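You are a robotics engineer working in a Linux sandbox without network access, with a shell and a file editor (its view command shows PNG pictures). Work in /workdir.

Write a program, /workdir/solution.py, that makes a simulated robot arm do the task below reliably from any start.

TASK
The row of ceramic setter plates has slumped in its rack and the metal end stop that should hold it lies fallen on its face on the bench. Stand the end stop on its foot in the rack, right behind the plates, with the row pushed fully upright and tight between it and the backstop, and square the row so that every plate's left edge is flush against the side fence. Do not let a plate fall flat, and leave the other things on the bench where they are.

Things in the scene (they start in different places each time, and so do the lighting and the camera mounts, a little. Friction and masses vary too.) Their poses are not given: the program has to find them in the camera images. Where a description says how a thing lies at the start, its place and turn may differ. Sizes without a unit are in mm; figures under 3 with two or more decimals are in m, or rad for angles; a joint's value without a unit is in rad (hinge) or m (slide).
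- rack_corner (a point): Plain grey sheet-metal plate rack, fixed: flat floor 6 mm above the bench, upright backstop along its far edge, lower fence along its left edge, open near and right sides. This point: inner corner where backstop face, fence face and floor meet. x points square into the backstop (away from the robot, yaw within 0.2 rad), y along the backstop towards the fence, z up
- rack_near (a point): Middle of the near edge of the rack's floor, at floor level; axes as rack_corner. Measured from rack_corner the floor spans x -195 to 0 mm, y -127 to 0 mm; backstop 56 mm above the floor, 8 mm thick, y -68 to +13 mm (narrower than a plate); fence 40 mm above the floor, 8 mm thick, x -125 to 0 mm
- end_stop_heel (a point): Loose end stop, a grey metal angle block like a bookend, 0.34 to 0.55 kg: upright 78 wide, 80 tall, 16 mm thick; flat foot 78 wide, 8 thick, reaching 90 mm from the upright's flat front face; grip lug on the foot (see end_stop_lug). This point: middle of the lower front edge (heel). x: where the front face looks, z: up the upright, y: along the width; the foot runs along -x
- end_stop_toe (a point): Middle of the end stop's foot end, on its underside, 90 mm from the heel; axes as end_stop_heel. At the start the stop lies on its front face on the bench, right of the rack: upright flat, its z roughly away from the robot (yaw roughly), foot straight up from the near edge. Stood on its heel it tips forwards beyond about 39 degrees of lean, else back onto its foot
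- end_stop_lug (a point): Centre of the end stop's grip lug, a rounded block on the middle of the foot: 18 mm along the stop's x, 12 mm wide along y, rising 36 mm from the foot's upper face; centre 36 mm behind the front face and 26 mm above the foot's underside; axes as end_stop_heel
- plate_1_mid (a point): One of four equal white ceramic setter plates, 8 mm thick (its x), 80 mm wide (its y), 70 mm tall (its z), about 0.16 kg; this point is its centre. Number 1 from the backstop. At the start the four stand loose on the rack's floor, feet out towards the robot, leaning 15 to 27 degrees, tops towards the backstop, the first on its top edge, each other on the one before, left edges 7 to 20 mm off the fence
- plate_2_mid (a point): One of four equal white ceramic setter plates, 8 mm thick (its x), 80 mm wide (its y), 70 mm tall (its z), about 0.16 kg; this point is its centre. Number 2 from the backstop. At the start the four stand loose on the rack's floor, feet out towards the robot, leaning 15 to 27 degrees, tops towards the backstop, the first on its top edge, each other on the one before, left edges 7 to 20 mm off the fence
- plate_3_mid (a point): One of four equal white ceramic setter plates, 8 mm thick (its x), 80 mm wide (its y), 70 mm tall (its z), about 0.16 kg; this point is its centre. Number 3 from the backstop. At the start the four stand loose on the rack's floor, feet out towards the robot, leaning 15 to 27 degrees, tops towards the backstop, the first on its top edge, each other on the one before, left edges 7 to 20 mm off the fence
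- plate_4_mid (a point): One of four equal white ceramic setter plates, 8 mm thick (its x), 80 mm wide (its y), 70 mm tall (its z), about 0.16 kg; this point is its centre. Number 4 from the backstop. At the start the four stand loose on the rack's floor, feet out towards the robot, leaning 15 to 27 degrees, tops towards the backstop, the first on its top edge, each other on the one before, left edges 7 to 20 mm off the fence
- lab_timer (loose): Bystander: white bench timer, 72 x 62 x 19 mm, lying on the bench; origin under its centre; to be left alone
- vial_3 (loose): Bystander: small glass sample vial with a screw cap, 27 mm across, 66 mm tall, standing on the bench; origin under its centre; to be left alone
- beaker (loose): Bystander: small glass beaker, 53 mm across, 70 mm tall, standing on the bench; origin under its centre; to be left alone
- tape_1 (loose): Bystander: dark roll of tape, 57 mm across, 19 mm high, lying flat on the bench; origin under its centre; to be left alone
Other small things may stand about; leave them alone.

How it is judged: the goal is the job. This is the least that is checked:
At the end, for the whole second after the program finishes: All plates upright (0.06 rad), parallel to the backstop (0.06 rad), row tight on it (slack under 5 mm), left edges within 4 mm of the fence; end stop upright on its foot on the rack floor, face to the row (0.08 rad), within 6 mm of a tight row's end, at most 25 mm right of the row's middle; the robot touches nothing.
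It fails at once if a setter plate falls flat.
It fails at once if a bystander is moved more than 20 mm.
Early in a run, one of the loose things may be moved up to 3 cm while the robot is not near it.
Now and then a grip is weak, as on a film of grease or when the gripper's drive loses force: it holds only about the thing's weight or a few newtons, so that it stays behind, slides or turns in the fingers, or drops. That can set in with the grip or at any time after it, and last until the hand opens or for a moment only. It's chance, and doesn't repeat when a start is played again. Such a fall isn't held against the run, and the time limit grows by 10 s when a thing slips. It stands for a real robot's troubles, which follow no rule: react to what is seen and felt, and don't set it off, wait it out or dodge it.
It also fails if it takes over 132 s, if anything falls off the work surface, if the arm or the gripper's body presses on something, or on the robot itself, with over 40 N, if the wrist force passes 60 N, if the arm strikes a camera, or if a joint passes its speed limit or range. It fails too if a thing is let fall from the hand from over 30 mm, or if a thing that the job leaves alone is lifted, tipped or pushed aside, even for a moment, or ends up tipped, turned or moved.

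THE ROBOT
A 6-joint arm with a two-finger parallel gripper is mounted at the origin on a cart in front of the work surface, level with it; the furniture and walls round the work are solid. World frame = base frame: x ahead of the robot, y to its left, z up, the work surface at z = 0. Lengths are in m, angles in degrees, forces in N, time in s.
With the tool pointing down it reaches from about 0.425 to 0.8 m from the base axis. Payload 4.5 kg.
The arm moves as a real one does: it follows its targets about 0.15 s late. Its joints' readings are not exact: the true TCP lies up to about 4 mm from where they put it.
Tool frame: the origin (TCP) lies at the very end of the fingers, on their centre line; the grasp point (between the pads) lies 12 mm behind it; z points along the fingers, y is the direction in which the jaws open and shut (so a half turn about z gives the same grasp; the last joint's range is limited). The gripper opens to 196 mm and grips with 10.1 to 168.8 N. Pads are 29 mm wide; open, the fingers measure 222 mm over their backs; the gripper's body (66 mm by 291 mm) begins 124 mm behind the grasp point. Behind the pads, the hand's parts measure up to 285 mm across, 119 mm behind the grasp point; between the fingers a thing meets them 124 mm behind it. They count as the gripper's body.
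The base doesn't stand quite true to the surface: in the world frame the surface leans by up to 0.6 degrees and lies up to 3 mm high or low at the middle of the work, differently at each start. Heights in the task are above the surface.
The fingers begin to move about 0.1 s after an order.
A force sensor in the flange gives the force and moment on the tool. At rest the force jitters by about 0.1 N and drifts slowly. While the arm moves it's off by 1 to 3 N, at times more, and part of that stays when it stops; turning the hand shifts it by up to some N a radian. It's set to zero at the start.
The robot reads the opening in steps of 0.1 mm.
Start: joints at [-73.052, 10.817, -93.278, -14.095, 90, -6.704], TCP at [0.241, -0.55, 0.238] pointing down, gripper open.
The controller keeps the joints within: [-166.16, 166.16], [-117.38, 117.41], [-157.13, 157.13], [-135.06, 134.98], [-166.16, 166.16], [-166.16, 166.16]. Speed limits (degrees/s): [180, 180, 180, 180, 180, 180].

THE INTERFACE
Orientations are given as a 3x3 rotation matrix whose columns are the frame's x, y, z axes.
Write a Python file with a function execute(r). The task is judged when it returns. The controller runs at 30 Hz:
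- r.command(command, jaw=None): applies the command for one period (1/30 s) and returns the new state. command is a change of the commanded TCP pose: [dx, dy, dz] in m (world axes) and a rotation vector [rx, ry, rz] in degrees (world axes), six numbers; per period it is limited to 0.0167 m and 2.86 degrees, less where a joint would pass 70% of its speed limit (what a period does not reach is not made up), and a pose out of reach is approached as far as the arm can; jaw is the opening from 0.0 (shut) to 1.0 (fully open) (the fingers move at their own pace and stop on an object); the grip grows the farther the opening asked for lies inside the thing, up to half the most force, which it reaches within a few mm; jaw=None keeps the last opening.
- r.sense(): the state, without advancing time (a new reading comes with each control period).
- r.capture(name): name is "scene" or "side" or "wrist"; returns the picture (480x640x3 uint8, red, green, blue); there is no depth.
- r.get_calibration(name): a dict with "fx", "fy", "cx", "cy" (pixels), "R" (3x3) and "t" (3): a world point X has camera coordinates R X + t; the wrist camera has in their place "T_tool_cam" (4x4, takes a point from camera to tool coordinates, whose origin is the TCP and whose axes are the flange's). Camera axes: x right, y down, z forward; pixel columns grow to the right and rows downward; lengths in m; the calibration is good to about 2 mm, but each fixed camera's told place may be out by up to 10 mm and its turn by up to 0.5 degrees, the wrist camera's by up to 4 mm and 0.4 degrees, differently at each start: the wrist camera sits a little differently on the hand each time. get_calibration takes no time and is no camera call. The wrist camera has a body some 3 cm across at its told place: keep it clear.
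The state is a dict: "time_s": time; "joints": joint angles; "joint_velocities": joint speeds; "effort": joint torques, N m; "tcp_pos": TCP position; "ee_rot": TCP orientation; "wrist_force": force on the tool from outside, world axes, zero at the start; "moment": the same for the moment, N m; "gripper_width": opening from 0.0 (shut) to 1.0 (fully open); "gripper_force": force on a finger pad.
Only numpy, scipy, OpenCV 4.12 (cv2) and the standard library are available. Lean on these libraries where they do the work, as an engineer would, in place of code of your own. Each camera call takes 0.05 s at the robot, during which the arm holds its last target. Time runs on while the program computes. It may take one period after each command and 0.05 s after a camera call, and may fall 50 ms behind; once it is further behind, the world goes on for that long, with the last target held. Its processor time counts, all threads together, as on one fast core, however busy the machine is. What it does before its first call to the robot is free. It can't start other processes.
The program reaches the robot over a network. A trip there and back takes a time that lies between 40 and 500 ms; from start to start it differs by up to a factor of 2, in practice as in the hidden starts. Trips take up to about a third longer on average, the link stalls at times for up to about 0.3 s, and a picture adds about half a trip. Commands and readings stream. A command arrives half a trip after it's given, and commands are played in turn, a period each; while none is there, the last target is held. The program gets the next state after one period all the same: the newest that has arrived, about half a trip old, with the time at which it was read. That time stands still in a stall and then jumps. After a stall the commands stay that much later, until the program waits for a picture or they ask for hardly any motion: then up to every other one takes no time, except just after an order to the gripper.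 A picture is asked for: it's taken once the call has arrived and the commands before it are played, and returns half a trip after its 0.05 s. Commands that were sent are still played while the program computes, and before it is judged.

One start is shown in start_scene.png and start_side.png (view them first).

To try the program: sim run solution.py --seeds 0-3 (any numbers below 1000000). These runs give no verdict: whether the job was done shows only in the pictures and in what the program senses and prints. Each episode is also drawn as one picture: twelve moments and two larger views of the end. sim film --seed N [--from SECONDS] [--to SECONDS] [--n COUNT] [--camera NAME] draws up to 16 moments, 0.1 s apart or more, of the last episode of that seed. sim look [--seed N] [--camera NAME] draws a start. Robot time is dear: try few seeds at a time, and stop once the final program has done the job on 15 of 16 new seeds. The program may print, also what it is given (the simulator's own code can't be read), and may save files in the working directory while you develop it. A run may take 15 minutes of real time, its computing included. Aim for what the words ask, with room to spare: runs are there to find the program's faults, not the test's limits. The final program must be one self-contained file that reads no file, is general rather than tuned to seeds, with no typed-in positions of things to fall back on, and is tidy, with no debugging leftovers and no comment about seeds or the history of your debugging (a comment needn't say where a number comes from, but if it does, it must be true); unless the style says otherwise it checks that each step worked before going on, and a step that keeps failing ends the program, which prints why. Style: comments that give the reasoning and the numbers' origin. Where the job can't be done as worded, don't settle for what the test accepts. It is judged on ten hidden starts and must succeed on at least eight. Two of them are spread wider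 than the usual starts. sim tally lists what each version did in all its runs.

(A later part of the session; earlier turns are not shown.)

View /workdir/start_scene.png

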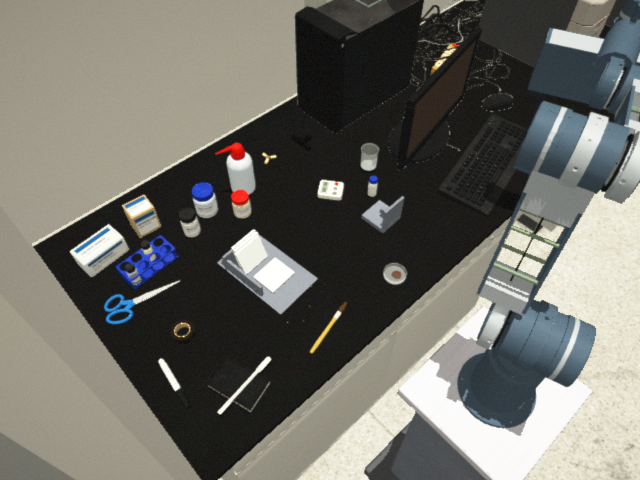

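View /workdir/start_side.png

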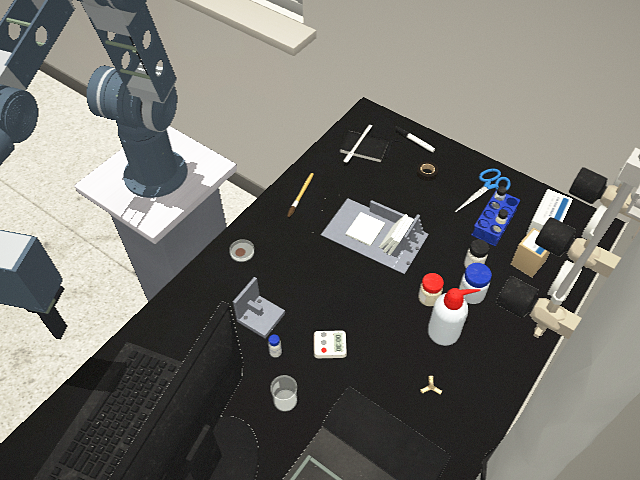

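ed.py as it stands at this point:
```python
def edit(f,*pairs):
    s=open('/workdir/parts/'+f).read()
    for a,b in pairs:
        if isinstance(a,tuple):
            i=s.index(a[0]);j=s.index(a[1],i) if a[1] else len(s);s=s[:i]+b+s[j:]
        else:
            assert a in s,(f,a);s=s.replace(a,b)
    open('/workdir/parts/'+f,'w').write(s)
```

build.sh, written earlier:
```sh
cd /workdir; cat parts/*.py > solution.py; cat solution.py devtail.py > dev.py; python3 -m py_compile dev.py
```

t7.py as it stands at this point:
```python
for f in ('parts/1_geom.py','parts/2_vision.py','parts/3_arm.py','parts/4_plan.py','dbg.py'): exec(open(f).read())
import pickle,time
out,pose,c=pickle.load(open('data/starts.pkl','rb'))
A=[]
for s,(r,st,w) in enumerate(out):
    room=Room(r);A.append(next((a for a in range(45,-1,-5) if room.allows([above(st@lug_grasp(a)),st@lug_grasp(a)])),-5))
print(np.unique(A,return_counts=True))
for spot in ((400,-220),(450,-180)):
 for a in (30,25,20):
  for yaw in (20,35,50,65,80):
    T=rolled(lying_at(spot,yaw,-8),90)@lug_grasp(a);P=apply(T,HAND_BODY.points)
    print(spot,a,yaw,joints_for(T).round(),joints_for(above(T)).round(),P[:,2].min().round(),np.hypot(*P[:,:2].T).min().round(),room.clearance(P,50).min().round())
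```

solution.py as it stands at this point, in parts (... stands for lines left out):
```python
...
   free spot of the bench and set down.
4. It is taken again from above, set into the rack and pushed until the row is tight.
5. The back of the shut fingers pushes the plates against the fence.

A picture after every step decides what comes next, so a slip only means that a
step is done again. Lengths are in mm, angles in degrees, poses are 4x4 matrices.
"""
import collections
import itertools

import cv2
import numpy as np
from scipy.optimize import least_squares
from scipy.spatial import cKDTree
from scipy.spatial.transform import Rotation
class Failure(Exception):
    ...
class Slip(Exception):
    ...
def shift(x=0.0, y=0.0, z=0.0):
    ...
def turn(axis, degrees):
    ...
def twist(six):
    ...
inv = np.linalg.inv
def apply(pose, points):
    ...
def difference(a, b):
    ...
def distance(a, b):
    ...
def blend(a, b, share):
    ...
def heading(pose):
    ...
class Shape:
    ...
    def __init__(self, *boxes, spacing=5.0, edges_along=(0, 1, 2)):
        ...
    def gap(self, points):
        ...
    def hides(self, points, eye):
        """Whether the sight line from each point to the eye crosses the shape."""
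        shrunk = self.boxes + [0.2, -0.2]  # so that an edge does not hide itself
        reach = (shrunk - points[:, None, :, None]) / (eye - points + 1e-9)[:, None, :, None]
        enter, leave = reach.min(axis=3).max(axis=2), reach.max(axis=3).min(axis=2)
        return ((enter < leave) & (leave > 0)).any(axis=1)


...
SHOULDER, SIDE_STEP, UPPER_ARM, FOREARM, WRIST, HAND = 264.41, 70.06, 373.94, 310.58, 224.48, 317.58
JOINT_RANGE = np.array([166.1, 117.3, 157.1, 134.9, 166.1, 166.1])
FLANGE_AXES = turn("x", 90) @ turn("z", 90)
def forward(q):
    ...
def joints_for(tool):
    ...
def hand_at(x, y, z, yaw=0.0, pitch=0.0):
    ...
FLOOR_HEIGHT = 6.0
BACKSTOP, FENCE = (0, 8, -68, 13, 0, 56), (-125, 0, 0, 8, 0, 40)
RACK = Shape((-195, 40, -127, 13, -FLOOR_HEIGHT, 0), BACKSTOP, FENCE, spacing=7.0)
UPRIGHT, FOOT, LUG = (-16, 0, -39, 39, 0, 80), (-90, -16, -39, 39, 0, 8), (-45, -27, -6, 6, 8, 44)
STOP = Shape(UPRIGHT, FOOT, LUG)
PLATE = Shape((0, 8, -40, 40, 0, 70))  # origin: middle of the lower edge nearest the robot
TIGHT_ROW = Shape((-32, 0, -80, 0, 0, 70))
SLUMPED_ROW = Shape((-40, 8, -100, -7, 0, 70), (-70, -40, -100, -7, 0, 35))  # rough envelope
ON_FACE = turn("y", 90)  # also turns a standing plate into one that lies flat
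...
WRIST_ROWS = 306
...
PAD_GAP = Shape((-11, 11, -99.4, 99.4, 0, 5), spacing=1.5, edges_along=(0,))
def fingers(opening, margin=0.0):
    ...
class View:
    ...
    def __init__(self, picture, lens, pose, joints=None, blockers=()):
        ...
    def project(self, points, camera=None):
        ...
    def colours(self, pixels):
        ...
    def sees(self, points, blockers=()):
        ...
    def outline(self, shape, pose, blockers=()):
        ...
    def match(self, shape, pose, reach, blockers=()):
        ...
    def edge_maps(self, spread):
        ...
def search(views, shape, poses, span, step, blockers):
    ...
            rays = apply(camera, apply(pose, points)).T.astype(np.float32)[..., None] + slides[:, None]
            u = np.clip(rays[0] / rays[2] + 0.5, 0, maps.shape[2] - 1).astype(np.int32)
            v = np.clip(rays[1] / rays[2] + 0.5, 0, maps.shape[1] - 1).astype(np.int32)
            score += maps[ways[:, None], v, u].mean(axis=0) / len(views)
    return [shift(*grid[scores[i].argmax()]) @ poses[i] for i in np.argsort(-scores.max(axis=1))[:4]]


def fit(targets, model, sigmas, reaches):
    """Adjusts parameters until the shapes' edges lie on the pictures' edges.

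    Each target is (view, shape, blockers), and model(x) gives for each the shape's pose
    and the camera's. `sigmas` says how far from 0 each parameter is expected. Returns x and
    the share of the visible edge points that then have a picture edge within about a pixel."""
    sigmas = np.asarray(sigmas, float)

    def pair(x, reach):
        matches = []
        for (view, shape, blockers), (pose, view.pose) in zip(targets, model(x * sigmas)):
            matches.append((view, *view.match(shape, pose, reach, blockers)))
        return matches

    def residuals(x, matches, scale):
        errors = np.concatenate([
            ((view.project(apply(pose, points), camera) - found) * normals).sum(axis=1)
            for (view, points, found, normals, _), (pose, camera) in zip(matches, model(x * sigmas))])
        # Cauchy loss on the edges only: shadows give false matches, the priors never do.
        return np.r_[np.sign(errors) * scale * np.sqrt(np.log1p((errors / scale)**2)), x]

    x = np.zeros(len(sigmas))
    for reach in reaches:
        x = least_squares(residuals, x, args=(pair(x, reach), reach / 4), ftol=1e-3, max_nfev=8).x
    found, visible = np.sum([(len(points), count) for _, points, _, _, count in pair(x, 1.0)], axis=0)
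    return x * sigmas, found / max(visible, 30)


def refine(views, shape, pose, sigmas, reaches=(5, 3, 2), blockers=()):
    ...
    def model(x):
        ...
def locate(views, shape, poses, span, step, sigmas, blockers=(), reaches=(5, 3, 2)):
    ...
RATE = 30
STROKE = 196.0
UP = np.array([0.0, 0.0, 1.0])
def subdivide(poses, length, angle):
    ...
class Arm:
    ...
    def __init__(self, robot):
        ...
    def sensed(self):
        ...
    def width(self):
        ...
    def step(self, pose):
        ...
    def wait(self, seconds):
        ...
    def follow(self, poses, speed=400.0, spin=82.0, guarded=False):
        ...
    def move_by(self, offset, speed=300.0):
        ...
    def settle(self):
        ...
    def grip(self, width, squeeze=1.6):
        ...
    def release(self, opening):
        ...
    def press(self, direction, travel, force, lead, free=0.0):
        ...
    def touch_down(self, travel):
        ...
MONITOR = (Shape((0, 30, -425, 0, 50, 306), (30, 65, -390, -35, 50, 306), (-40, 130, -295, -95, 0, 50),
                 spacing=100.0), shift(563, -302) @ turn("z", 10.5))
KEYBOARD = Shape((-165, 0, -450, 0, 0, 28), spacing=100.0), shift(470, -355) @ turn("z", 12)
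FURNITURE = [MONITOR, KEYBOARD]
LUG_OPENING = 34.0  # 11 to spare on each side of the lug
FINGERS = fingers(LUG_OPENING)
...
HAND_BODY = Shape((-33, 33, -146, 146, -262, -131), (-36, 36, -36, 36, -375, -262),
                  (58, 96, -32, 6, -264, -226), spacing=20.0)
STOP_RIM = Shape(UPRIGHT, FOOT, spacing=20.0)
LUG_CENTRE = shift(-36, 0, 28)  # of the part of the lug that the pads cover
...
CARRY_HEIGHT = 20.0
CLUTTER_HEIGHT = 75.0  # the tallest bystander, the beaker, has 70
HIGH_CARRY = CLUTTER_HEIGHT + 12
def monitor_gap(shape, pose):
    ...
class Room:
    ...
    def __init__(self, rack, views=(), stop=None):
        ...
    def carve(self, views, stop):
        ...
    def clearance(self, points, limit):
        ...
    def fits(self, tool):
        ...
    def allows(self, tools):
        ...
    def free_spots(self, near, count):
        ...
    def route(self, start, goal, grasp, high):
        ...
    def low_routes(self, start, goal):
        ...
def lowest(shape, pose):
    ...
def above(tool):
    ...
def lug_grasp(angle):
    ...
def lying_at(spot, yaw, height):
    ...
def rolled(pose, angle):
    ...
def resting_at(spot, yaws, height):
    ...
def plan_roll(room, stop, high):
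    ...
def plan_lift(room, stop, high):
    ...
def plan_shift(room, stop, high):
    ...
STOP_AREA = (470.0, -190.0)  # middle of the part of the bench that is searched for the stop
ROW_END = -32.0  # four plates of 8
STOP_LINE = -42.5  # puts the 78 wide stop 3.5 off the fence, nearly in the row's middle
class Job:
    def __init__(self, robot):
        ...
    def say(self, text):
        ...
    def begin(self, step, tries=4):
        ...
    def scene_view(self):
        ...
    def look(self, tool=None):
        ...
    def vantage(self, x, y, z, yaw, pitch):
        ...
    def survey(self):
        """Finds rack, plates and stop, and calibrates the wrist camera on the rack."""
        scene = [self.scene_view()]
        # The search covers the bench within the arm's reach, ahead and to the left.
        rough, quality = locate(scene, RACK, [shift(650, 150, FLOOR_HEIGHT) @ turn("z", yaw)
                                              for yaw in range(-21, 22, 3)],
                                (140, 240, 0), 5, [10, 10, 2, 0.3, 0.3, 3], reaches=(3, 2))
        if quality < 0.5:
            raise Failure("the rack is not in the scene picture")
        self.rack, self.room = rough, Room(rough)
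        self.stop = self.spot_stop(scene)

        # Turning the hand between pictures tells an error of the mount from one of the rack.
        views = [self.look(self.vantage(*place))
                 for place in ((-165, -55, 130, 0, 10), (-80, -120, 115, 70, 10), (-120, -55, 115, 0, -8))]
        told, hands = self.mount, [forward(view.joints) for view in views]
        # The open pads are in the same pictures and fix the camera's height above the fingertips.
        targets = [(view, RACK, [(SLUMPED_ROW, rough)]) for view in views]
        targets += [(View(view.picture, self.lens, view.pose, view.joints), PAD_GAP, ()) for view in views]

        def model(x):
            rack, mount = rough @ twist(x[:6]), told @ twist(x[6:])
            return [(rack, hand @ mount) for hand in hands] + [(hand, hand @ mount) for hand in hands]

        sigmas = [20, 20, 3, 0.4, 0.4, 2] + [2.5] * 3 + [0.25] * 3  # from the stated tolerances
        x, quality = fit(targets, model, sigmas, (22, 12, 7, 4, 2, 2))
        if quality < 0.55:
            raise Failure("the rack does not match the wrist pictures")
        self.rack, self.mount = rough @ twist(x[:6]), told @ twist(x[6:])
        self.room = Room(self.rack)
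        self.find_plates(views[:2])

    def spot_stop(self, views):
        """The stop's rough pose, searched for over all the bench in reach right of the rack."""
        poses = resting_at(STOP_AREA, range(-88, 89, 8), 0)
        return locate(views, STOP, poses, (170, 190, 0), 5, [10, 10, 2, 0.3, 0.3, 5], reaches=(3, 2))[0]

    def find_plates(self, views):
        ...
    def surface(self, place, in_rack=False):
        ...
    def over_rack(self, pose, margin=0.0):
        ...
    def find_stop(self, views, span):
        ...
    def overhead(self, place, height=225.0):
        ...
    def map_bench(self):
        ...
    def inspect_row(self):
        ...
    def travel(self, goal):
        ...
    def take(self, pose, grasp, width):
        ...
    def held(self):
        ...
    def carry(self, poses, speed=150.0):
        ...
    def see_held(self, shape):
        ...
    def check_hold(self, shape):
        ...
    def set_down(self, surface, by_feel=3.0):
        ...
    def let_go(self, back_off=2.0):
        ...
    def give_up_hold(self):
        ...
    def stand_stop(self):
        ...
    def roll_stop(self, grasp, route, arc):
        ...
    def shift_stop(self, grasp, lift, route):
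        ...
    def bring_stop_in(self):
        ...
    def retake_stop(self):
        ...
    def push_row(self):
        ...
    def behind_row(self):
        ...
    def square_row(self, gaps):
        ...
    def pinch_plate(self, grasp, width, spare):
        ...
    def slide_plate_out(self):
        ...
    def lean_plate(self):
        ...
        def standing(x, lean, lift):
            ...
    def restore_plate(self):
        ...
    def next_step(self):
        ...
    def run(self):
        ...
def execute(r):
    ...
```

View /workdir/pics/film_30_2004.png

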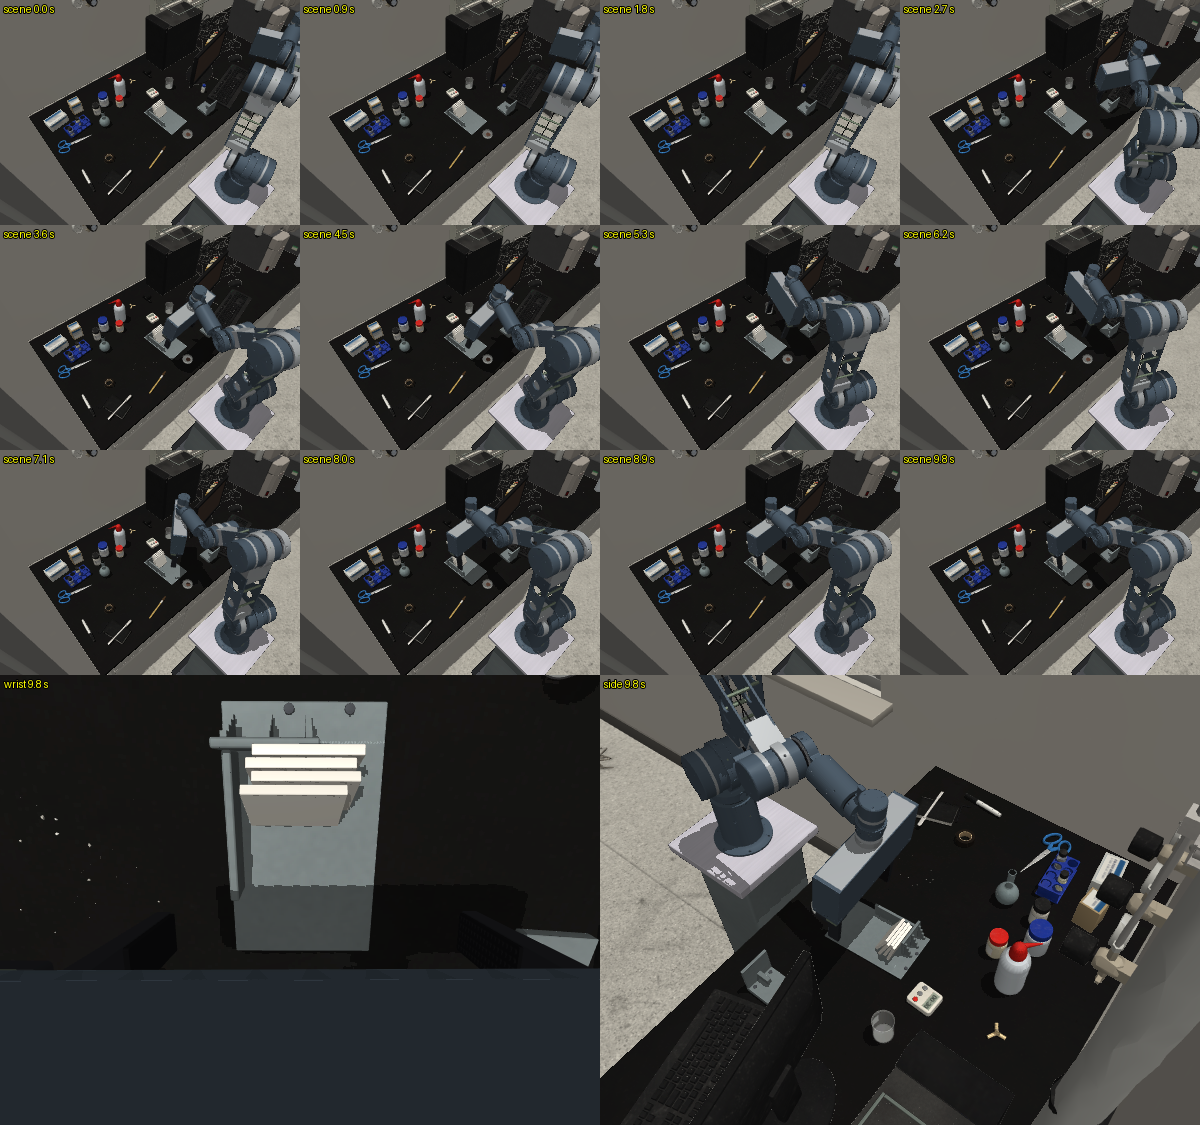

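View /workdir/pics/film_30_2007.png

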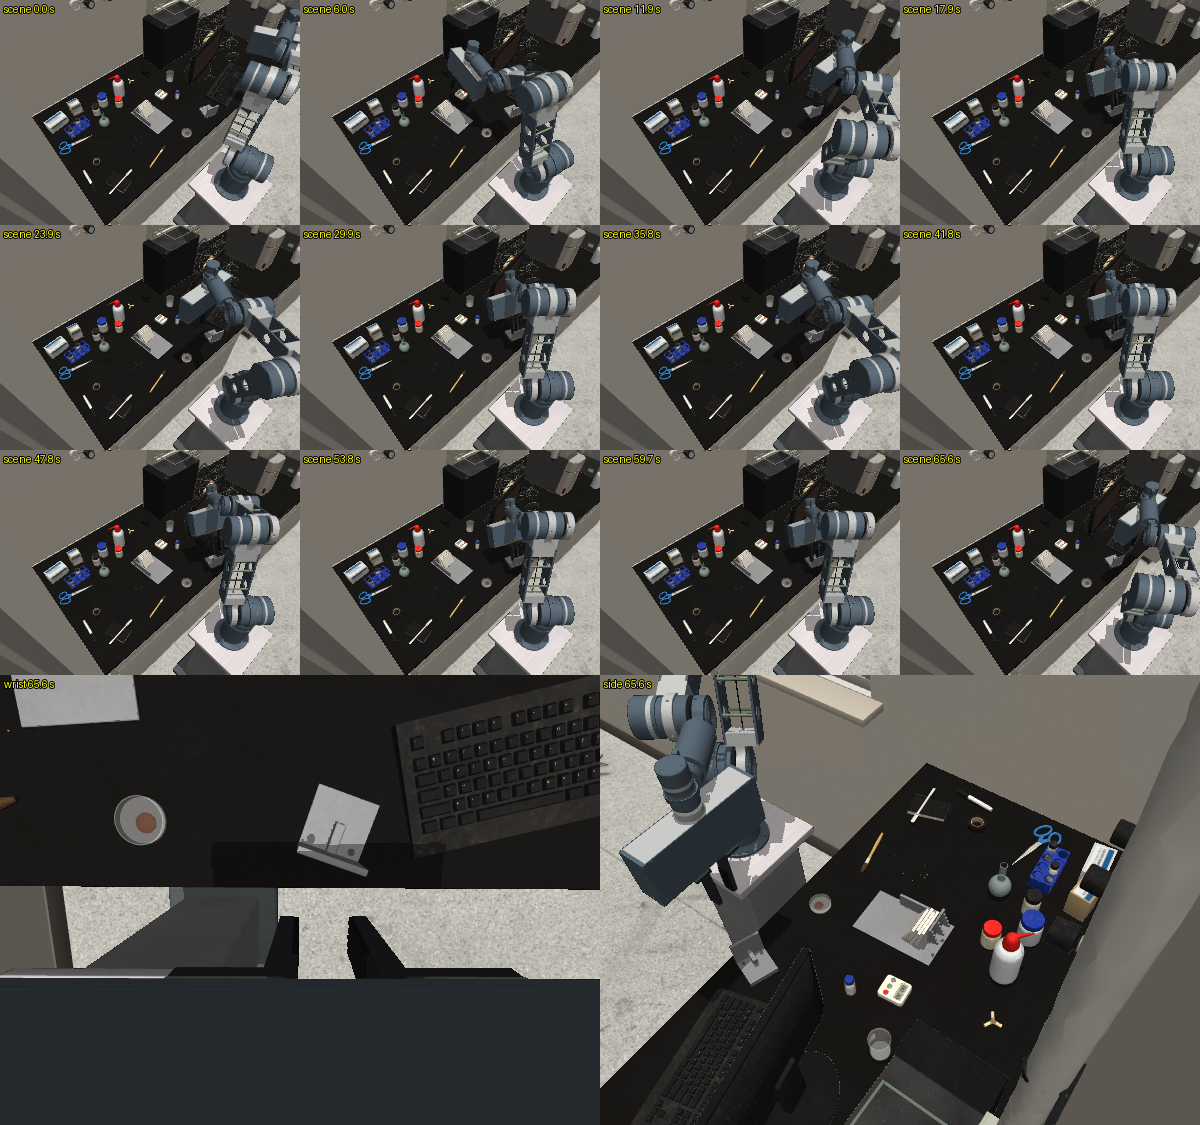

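```bash
cd /workdir && cat > devshort.py <<'EOF'
EOF
cp dev.py devshort.py && cat >> devshort.py <<'EOF'
def _bg(g,s,step,tries=4): return g(s,step,1)
_wrap(Job,'begin',_bg)
EOF
sim run devshort.py --seeds 2004,2005,2007 2>&1 | tail -60; cat show.py; ls data | wc -l
```

```text
seed 2004: ran (9.83 s, 0.68 s of it while the program computed)
  peaks (forces smoothed over 0.04 s; joint_speed as a share of its limit): {'wrist_N': 3.75, 'joint_speed': 0.51}
  printed:
       0.0 locate [0] RACK [613.3   0.4   6.    3.8  -0.   -0.2] 0.93
       0.0 locate [0] STOP [ 375.7 -298.1   -0.3   -0.9   -0.    89.9] 0.89
       8.2 bundle [-0.03  5.48  0.76  1.26  0.65 -1.47 -1.14  0.6  -3.13  0.06  0.36  0.05] 0.5
    [  8.2 s] giving up: the rack does not match the wrist pictures
       press peaks [] tag 613_0
seed 2005: ran (9.7 s, 0.69 s of it while the program computed)
  peaks (forces smoothed over 0.04 s; joint_speed as a share of its limit): {'wrist_N': 3.78, 'joint_speed': 0.52}
  printed:
       0.0 locate [0] RACK [652.2 200.9   5.1   9.    0.1  -0.1] 0.92
       0.0 locate [0] STOP [ 410.2 -134.8   -0.7    5.     0.    89.9] 0.83
       8.1 bundle [  8.72 -12.19   2.03  -0.11   0.13  -0.7   -5.    -1.92  -0.84  -0.13   0.25   0.5 ] 0.5
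    [  8.1 s] giving up: the rack does not match the wrist pictures
       press peaks [] tag 652_200
seed 2007: ran (26.6 s, 1.6 s of it while the program computed)
  peaks (forces smoothed over 0.04 s; joint_speed as a share of its limit): {'wrist_N': 5.06, 'joint_speed': 0.51}
  printed:
       0.0 locate [0] RACK [657.7  72.7   6.7   4.5   0.   -0.2] 0.89
       0.0 locate [0] STOP [ 336.3 -263.5   -0.2  -18.9   -0.    89.9] 0.84
       7.9 bundle [ 5.38 -4.02 -0.07 -0.13  0.23 -1.46 -3.12 -2.31 -2.38  0.06 -0.15  0.27] 0.97
       7.9 locate [1, 2] PLATE ('rel', array([-133.5,  -41.4,    8. ,    0.7,    0. ,   90. ])) 0.29
       7.9 locate [1, 2] PLATE ('rel', array([-63.6, -55.7,   3.6,  -0. ,  -0. ,  27.2])) 0.93
       11.8 locate [8] STOP [ 319.1 -286.9    0.3  -18.6    0.    90. ] 0.99
    [ 11.8 s] rolling the end stop onto its foot
       16.1 refine [9] STOP [-0.  0.  0. -0.  0.  0.] 0.0 grip 56 11.7 [ 0.7 -1.6 -3.4]
    [ 16.1 s] trying again: it has moved in the fingers
       16.1    19.7 press [-0. -0. -1.] False moved 18.1 of 18.1 tcp [-338.6 -346.6   22.9]
       24.8 locate [11] STOP [ 318.4 -287.9    0.1  -18.9    0.    90. ] 1.0
    [ 24.8 s] giving up: rolling the end stop onto its foot has not worked in 1 tries
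       press peaks [5] tag 663_69
seed 2004 drawn, picture: /workdir/pics/film_33_2004.png
seed 2005 drawn, picture: /workdir/pics/film_33_2005.png
seed 2007 drawn, picture: /workdir/pics/film_33_2007.png
3 run
import sys,pickle
exec(open('solution.py').read());exec(open('dbg.py').read())
def load(tag):
    D=pickle.load(open(tag if '/' in tag else f'data/run_{tag}.pkl','rb'))
    D['V']=[View(p,dict(fx=K[0,0],fy=K[1,1],cx=K[0,2],cy=K[1,2]),T,q,[(Shape(*b.reshape(-1,6),spacing=99),P) for b,P in bl]) for p,K,T,q,bl in D['views']];return D
if __name__=='__main__':
    D=load(sys.argv[1]);ims=[]
    for n,v in enumerate(D['V']):
        if len(sys.argv)>2 and str(n) not in sys.argv[2:]: continue
        it=[(globals()[s],p) for vs,s,p,q in D['fits'] if n in vs] or [(RACK,D['rack'])]
        im=draw(v,it,1.25,(320,280));cv2.putText(im,str(n),(5,20),0,.7,(0,255,255),2);ims.append(im)
    sheet(ims,4)
20
```

```bash
cd /workdir && cat dbg.py; cat > t20.py <<'EOF'
from show import *
ims=[]
for tag in ('613_0','652_200'):
    D=load(tag)
    print(tag,len(D['V']))
    # joints timeline around captures
    for n in (1,2,3):
        v=D['V'][n]; print(n, np.round(v.joints,2))
        ims.append(cv2.cvtColor(v.picture.astype(np.uint8),cv2.COLOR_RGB2BGR)[:330])
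D=load('663_69');v=D['V'][9]
ims.append(cv2.cvtColor(v.picture.astype(np.uint8),cv2.COLOR_RGB2BGR)[:330])
ims+= [ims[-1]*0]*2
cv2.imwrite('z.png',np.vstack([np.hstack(ims[i:i+3]) for i in (0,3,6)]))
for vs,s,p,q in D['fits']:
    if 9 in vs: print(len(v.outline(STOP,p)[0]), len(v.outline(STOP,p,[MONITOR])[0]), v.pose[:3,3])
EOF
python t20.py
```

View /workdir/z.png

```text
def draw(view,items,scale=3,size=(240,200),centre=None):
    px=np.vstack([view.project(apply(p,s.points)) for s,p in items])
    c=px.mean(0) if centre is None else view.project(np.array([centre]))[0]
    o=c-np.array(size)/2
    M=np.array([[scale,0,-o[0]*scale],[0,scale,-o[1]*scale]])
    im=cv2.warpAffine(view.picture,M,(int(size[0]*scale),int(size[1]*scale)),flags=cv2.INTER_CUBIC).clip(0,255).astype(np.uint8)[...,::-1].copy()
    for k,(s,p) in enumerate(items):
        for u in view.outline(s,p,[i for j,i in enumerate(items) if j!=k])[1]:
            cv2.circle(im,tuple(np.rint((u-o)*scale).astype(int).tolist()),1,[(0,0,255),(0,200,0),(255,0,0)][k%3],-1)
    return im
def sheet(ims,n,f='z.png'):
    ims=list(ims)+[ims[0]*0]*(-len(ims)%n)
    cv2.imwrite(f,np.vstack([np.hstack(ims[i:i+n]) for i in range(0,len(ims),n)]))
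def six(p): return np.r_[p[:3,3],Rotation.from_matrix(p[:3,:3]).as_euler('ZXY',degrees=True)]
np.set_printoptions(precision=2,suppress=True,linewidth=170)
613_0 7
1 [ -19.92   -6.25 -142.46  -55.58   94.03  -23.36]
2 [ -25.95   12.26 -115.44  -36.16   99.92  -99.89]
3 [ -13.69    8.6  -114.48  -25.63   87.62  -17.31]
652_200 7
1 [   5.16    3.1  -134.44  -57.65   90.81   -3.75]
2 [  -5.55   17.01 -111.44  -39.45  100.17  -84.48]
3 [   6.09   16.47 -103.96  -22.57   89.76   -2.91]
75 0 [ 528.51 -340.98  227.09]
```

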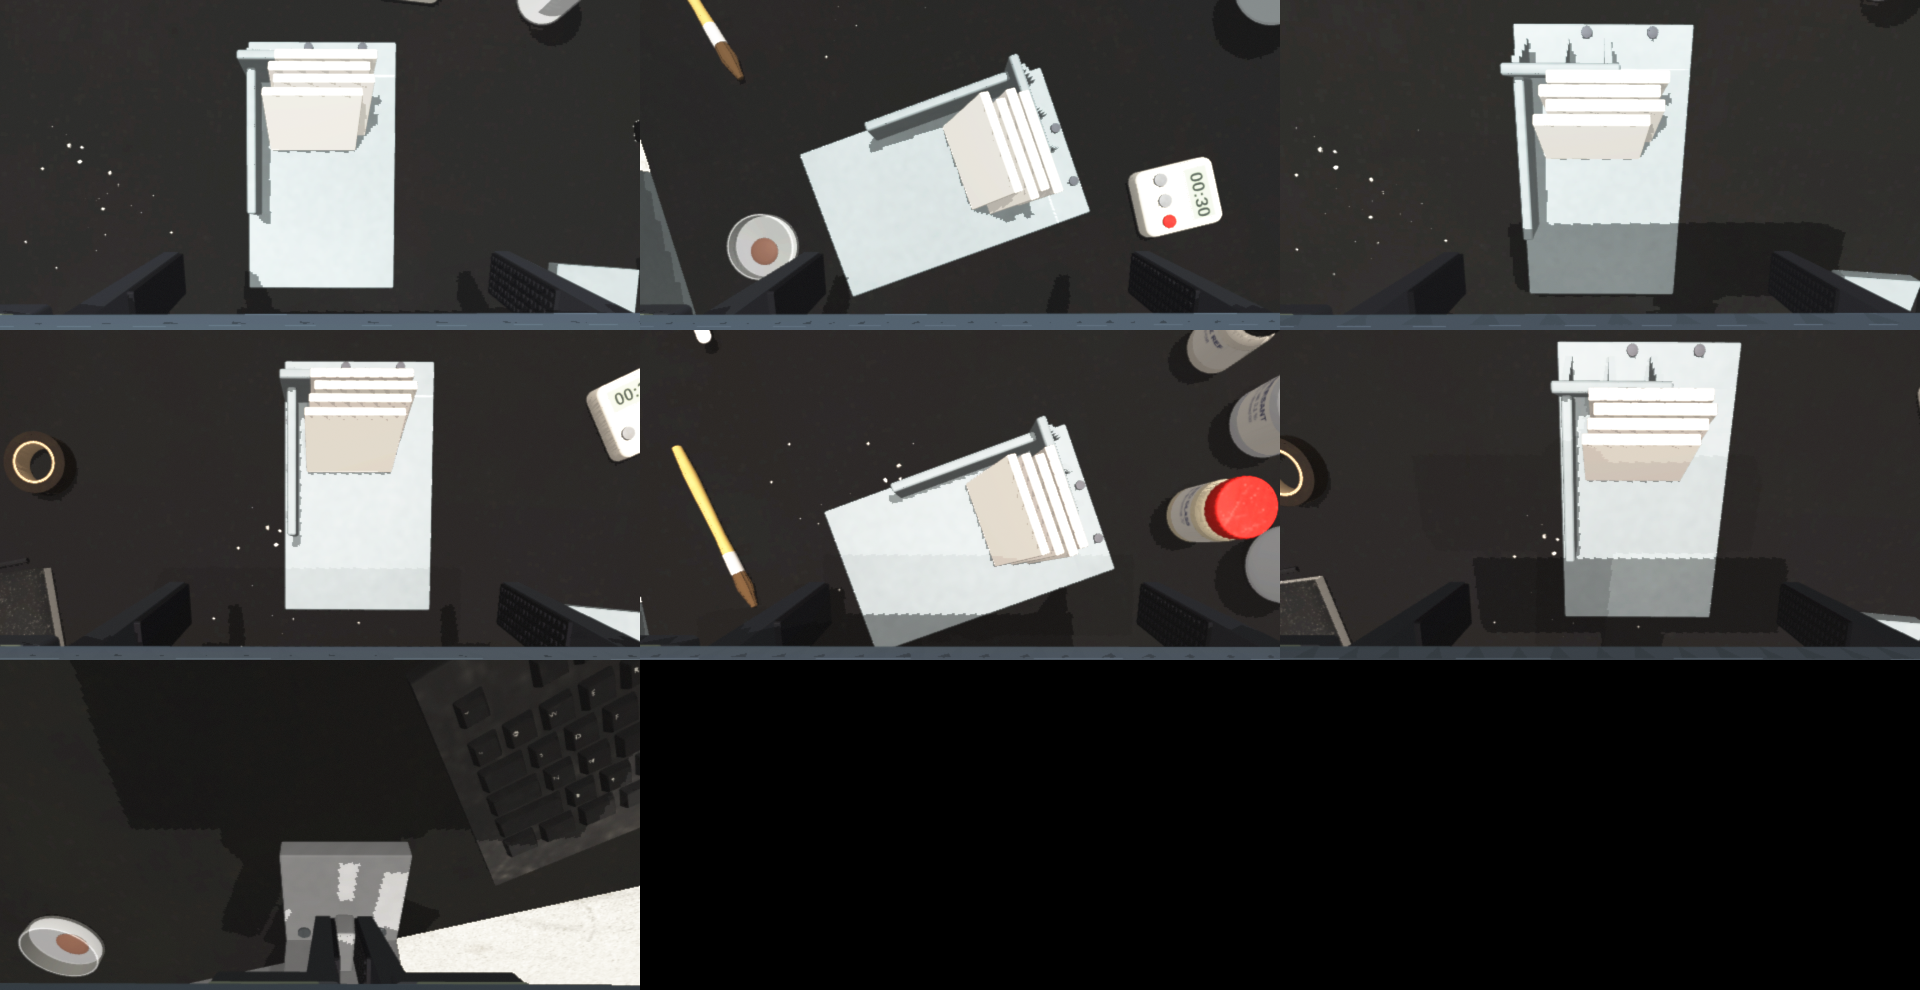

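```bash
cd /workdir && cat > t21.py <<'EOF'
from show import *
ims=[]
for tag,x in (('613_0',[-0.03,5.48,0.76,1.26,0.65,-1.47]),('652_200',[8.72,-12.19,2.03,-0.11,0.13,-0.7])):
    D=load(tag)
    rack=D['rack']@twist(np.array(x))
    for n in (1,2,3):
        v=D['V'][n]
        ims.append(draw(v,[(RACK,rack)],2,(320,300)))
        p,q=refine([v],RACK,rack,[20,20,20,.3,.3,3],(22,12,7,4,2,2),[(SLUMPED_ROW,rack)])
        print(tag,n,six(inv(rack)@p),q)
    L=D['log']
    t=np.array([s['time_s'] for _,_,s in L])
    for i in np.where(np.diff(t)>0.06)[0]:
        print('  jump at',i,t[i],t[i+1],'err',np.round(distance(forward(L[i][2]['joints']),L[i][0]),2),np.round(distance(forward(L[i+1][2]['joints']),L[i+1][0]),2))
sheet(ims,3)
EOF
python t21.py
```

View /workdir/z.png

```text
613_0 1 [-0.9   4.85  2.24  1.36 -0.51  0.11] 0.9393939393939394
613_0 2 [-0.75  3.88  2.5   1.31 -0.29  0.02] 0.9205298013245033
613_0 3 [-0.81  4.93  3.05  1.42 -0.52 -0.14] 0.9477124183006536
  jump at 10 1.2833 1.4 err [78.77 10.36] [91.89 12.08]
  jump at 17 1.55 1.6833 err [170.66  22.44] [181.55  23.82]
  jump at 45 2.4667 2.6083 err [259.03  34.05] [208.75  27.43]
  jump at 62 3.15 3.7667 err [16.78  2.18] [0.35 0.06]
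  jump at 69 3.7667 4.0167 err [8.99 5.94] [12.64  8.25]
  jump at 83 4.35 4.4583 err [66.38 42.76] [67.08 43.13]
  jump at 105 5.1083 5.2167 err [29.62 19.01] [16.49 10.54]
  jump at 110 5.325 5.9833 err [6.41 4.07] [0.16 0.05]
  jump at 124 6.3583 6.4333 err [25.55 24.  ] [28.4  26.63]
  jump at 150 7.1667 7.2417 err [34.99 32.81] [28.56 26.84]
  jump at 153 7.3083 7.3833 err [22.94 21.52] [16.63 15.55]
652_200 1 [ 0.18 -9.88  0.23 -0.06 -0.17 -0.01] 0.9710144927536232
652_200 2 [-0.11 -8.16  0.1   0.06 -0.11 -0.02] 0.9917355371900827
652_200 3 [-0.49 -9.37 -0.06  0.06 -0.51 -0.23] 0.9066666666666666
  jump at 4 0.9583 1.075 err [11.58  1.21] [19.26  2.02]
  jump at 31 1.9083 1.975 err [199.08  20.86] [185.91  19.49]
  jump at 76 3.3833 3.925 err [10.44  0.98] [0.83 0.09]
  jump at 94 4.4417 4.55 err [52.   33.68] [49.88 32.34]
  jump at 120 5.3167 5.4 err [9.03 6.23] [3.35 2.58]
  jump at 124 5.45 6.0167 err [1.6  1.37] [0.72 0.08]
  jump at 144 6.475 6.6583 err [42.72 39.71] [39.84 36.49]
  jump at 152 6.875 6.95 err [46.94 43.72] [45.77 42.55]
  jump at 162 7.0667 7.2833 err [45.63 42.55] [27.46 25.52]
  jump at 170 7.475 7.5583 err [12.29 11.24] [7.44 6.55]
```

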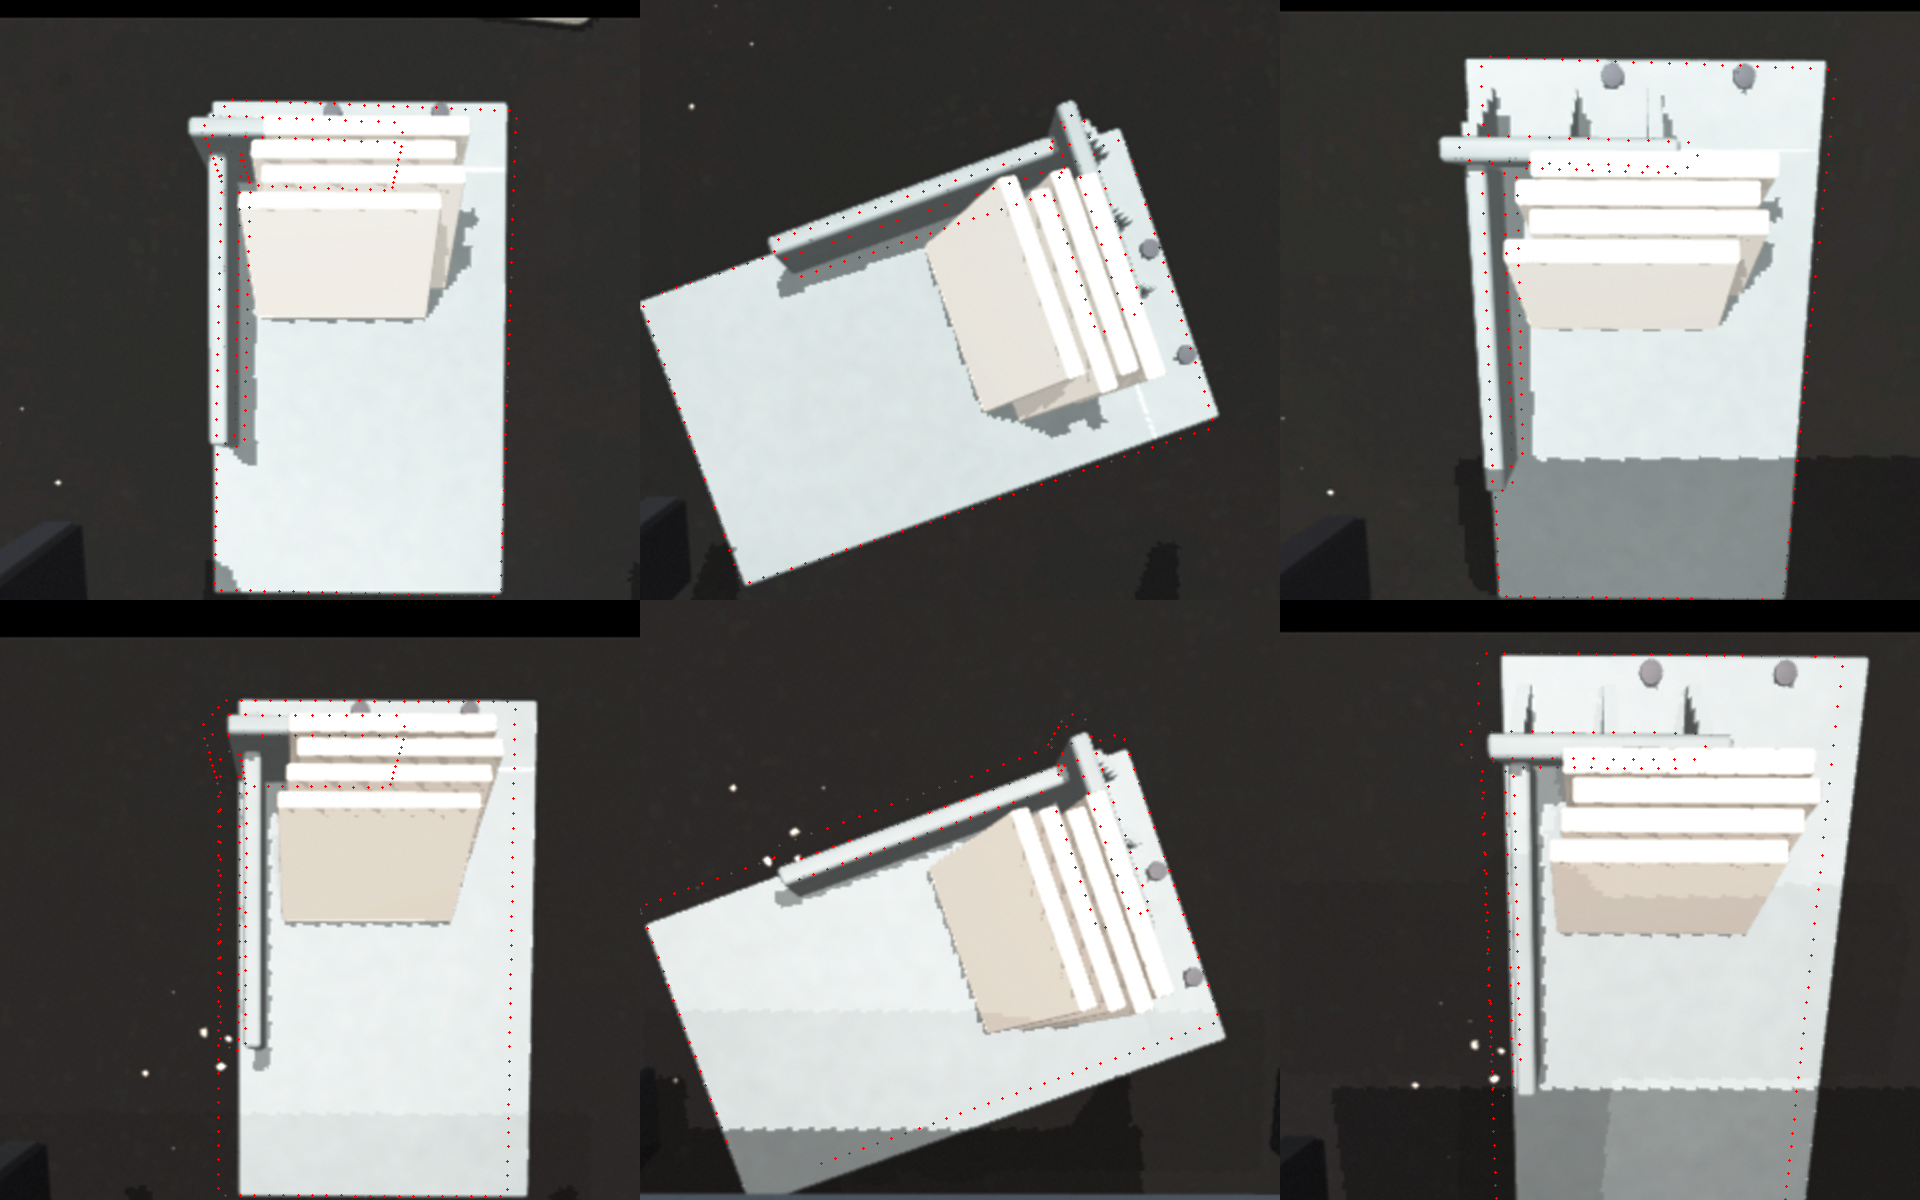

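```bash
cd /workdir && cat > e30.py <<'EOF'
from ed import edit
edit('1_geom.py',("return ((enter < leave) & (leave > 0)).any(axis=1)","return ((enter < leave) & (leave > 0) & (enter < 1)).any(axis=1)"))
edit('2_vision.py',
("def fit(targets, model, sigmas, reaches):","def fit(targets, model, sigmas, reaches, guess=0.0):"),
("    x = np.zeros(len(sigmas))\n","    x = guess / sigmas\n"))
s=open('parts/5_task.py').read()
a=s.index("        told, hands = self.mount,");b=s.index("    def spot_stop")
new='''        self.rack, self.mount = calibrate(views, rough, self.mount)
        self.room = Room(self.rack)
        self.find_plates(views[:2])

'''
open('parts/5_task.py','w').write(s[:a]+new+s[b:])
s=open('parts/2_vision.py').read().rstrip('\n')
s+='''


def calibrate(views, rough, told):
    """The rack's pose and the wrist camera's true mount, from wrist pictures of the rack."""
    hands, row = [forward(view.joints) for view in views], [(SLUMPED_ROW, rough)]
    sigmas = np.array([20, 20, 3, 0.4, 0.4, 2] + [2.5] * 3 + [0.25] * 3)  # from the stated tolerances

    def model(x):
        rack, mount = rough @ twist(x[:6]), told @ twist(x[6:])
        return [(rack, hand @ mount) for hand in hands] + [(hand, hand @ mount) for hand in hands]

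    # The scene camera's find has been seen 22 out, and a local fit from there can take the
    # fence for the floor's edge. So each picture is searched, and the fit starts from the finds.
    turned = [rough @ turn("z", yaw) for yaw in (-3, -1.5, 0, 1.5, 3)]
    finds = [locate([view], RACK, turned, (44, 44, 0), 4, [10, 10, 5, 0.3, 0.3, 2], row)[0] for view in views]
    corners = [view.project(apply(find, RACK.corners)) for view, find in zip(views, finds)]

    def misfit(x):
        pixels = [view.project(apply(rack, RACK.corners), camera) for view, (rack, camera) in zip(views, model(x))]
        return np.r_[np.subtract(pixels, corners).ravel(), x / sigmas]

    guess = least_squares(misfit, np.zeros(12), x_scale=sigmas, ftol=1e-3).x
    targets = [(view, RACK, [(SLUMPED_ROW, finds[0])]) for view in views]
    # The open pads are in the same pictures and fix the camera's height above the fingertips.
    for bare in map(copy.copy, views):
        bare.blockers = []
        targets.append((bare, PAD_GAP, ()))
    x, quality = fit(targets, model, sigmas, (5, 3, 2, 2), guess)
    if quality < 0.7:
        raise Failure("the rack does not match the wrist pictures")
    return rough @ twist(x[:6]), told @ twist(x[6:])


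'''
open('parts/2_vision.py','w').write(s)
EOF
cp -r parts parts_v1; cp solution.py solution_v1.py; tail -c 200 parts/2_vision.py | cat -A | tail -5; python e30.py; grep -n "^import" parts/*; sed -i 's/^import collections$/import collections\nimport copy/' parts/0_doc.py parts/1_geom.py; sh build.sh; grep -n "^import" solution.py
cat > t22.py <<'EOF'
from show import *
import glob,time
cv2.setNumThreads(1)
import show
Q=[]
_f=show.fit
def ff(t,*a):
    x,q=_f(t,*a)
    if len(x)>6: Q.append(q)
    return x,q
show.fit=ff
rng=np.random.default_rng(int(sys.argv[1]))
for f in sorted(glob.glob('data/run_*.pkl')):
    D=load(f);V=D['V'][1:4]
    if len(V)<3 or any(v.joints is None for v in V): continue
    def go(r,m):
        for v in V: v.pose=forward(v.joints)@m
        return calibrate(V,r,m)
    t=time.process_time()
    try: R,M=go(D['rack'],D['mount'])
    except Failure: print(f,'FAIL',Q[-1]);continue
    t=time.process_time()-t;q0=Q[-1]
    E=[];qs=[]
    for k in range(6):
        r=R@twist(rng.uniform(-1,1,6)*[30,30,4,.5,.5,3]);m=M@twist(rng.choice([-1,1],6)*[4,4,4,.4,.4,.4])
        try: R2,M2=go(r,m)
        except Failure: print('   fail',Q[-1]);continue
        E.append(np.abs(six(inv(R)@R2)));qs.append(Q[-1])
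    print(f,'%.2fs q %.2f minq %.2f'%(t,q0,min(qs)),'vs old',six(inv(D['rack'])@R)[:4],'max dev',np.max(E,axis=0)[:4])
EOF
OMP_NUM_THREADS=1 python t22.py 0
```

```text
best as (pose, quality)."""$
    return max((refine(views, shape, pose, sigmas, reaches, blockers)$
                for pose in search(views, shape, poses, span, step, blockers)), key=lambda f: f[1])$
$
$
parts/1_geom.py:1:import collections
parts/1_geom.py:2:import itertools
parts/1_geom.py:4:import cv2
parts/1_geom.py:5:import numpy as np
14:import collections
15:import copy
16:import itertools
18:import cv2
19:import numpy as np
data/run_605_265.pkl 0.31s q 0.92 minq 0.91 vs old [ 0.07 -0.02 -0.3  -0.03] max dev [0.28 0.69 0.75 0.42]
data/run_613_0.pkl 0.33s q 0.95 minq 0.93 vs old [ 0.11  9.36  1.61 -0.45] max dev [0.4  0.72 0.51 0.43]
data/run_632_180.pkl 0.30s q 0.94 minq 0.92 vs old [ 0.09 -0.17 -0.37 -0.07] max dev [0.21 0.47 0.78 0.34]
data/run_634_72.pkl 0.27s q 0.95 minq 0.94 vs old [ 0.07 -0.12 -0.45 -0.07] max dev [0.15 0.44 0.55 0.25]
data/run_652_200.pkl 0.30s q 0.88 minq 0.88 vs old [  7.32 -20.62   1.65  -0.45] max dev [0.29 0.66 0.77 0.39]
data/run_660_137.pkl 0.28s q 0.92 minq 0.88 vs old [-0.11  0.26 -0.29  0.07] max dev [0.37 0.84 0.9  0.46]
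data/run_660_246.pkl 0.30s q 0.94 minq 0.92 vs old [ 0.08  0.08 -0.24  0.01] max dev [0.08 0.83 0.84 0.49]
data/run_663_69.pkl 0.28s q 0.97 minq 0.95 vs old [ 0.04 -0.01 -0.07 -0.05] max dev [0.31 0.82 0.58 0.42]
data/run_664_94.pkl 0.28s q 0.94 minq 0.93 vs old [ 0.01  0.24 -2.22 -0.19] max dev [0.15 0.55 0.77 0.39]
data/run_683_171.pkl 0.30s q 0.94 minq 0.93 vs old [ 0.16  0.11 -0.77  0.  ] max dev [0.19 0.88 0.71 0.46]
data/run_695_139.pkl 0.29s q 0.92 minq 0.89 vs old [ 0.01  0.1  -0.23  0.04] max dev [0.29 0.94 0.86 0.49]
data/run_703_150.pkl 0.28s q 0.95 minq 0.93 vs old [ 0.07 -0.18 -0.44 -0.08] max dev [0.29 0.77 1.11 0.44]
data/run_705_126.pkl 0.28s q 0.94 minq 0.91 vs old [ 0.11  0.13 -0.25  0.04] max dev [0.21 0.55 0.73 0.34]
data/run_708_127.pkl 0.28s q 0.95 minq 0.92 vs old [ 0.04 -0.11 -0.53 -0.01] max dev [0.35 0.74 0.61 0.38]
data/run_708_96.pkl 0.29s q 0.92 minq 0.90 vs old [ 0.11 -0.11 -0.33 -0.06] max dev [0.1  0.6  0.61 0.37]
```

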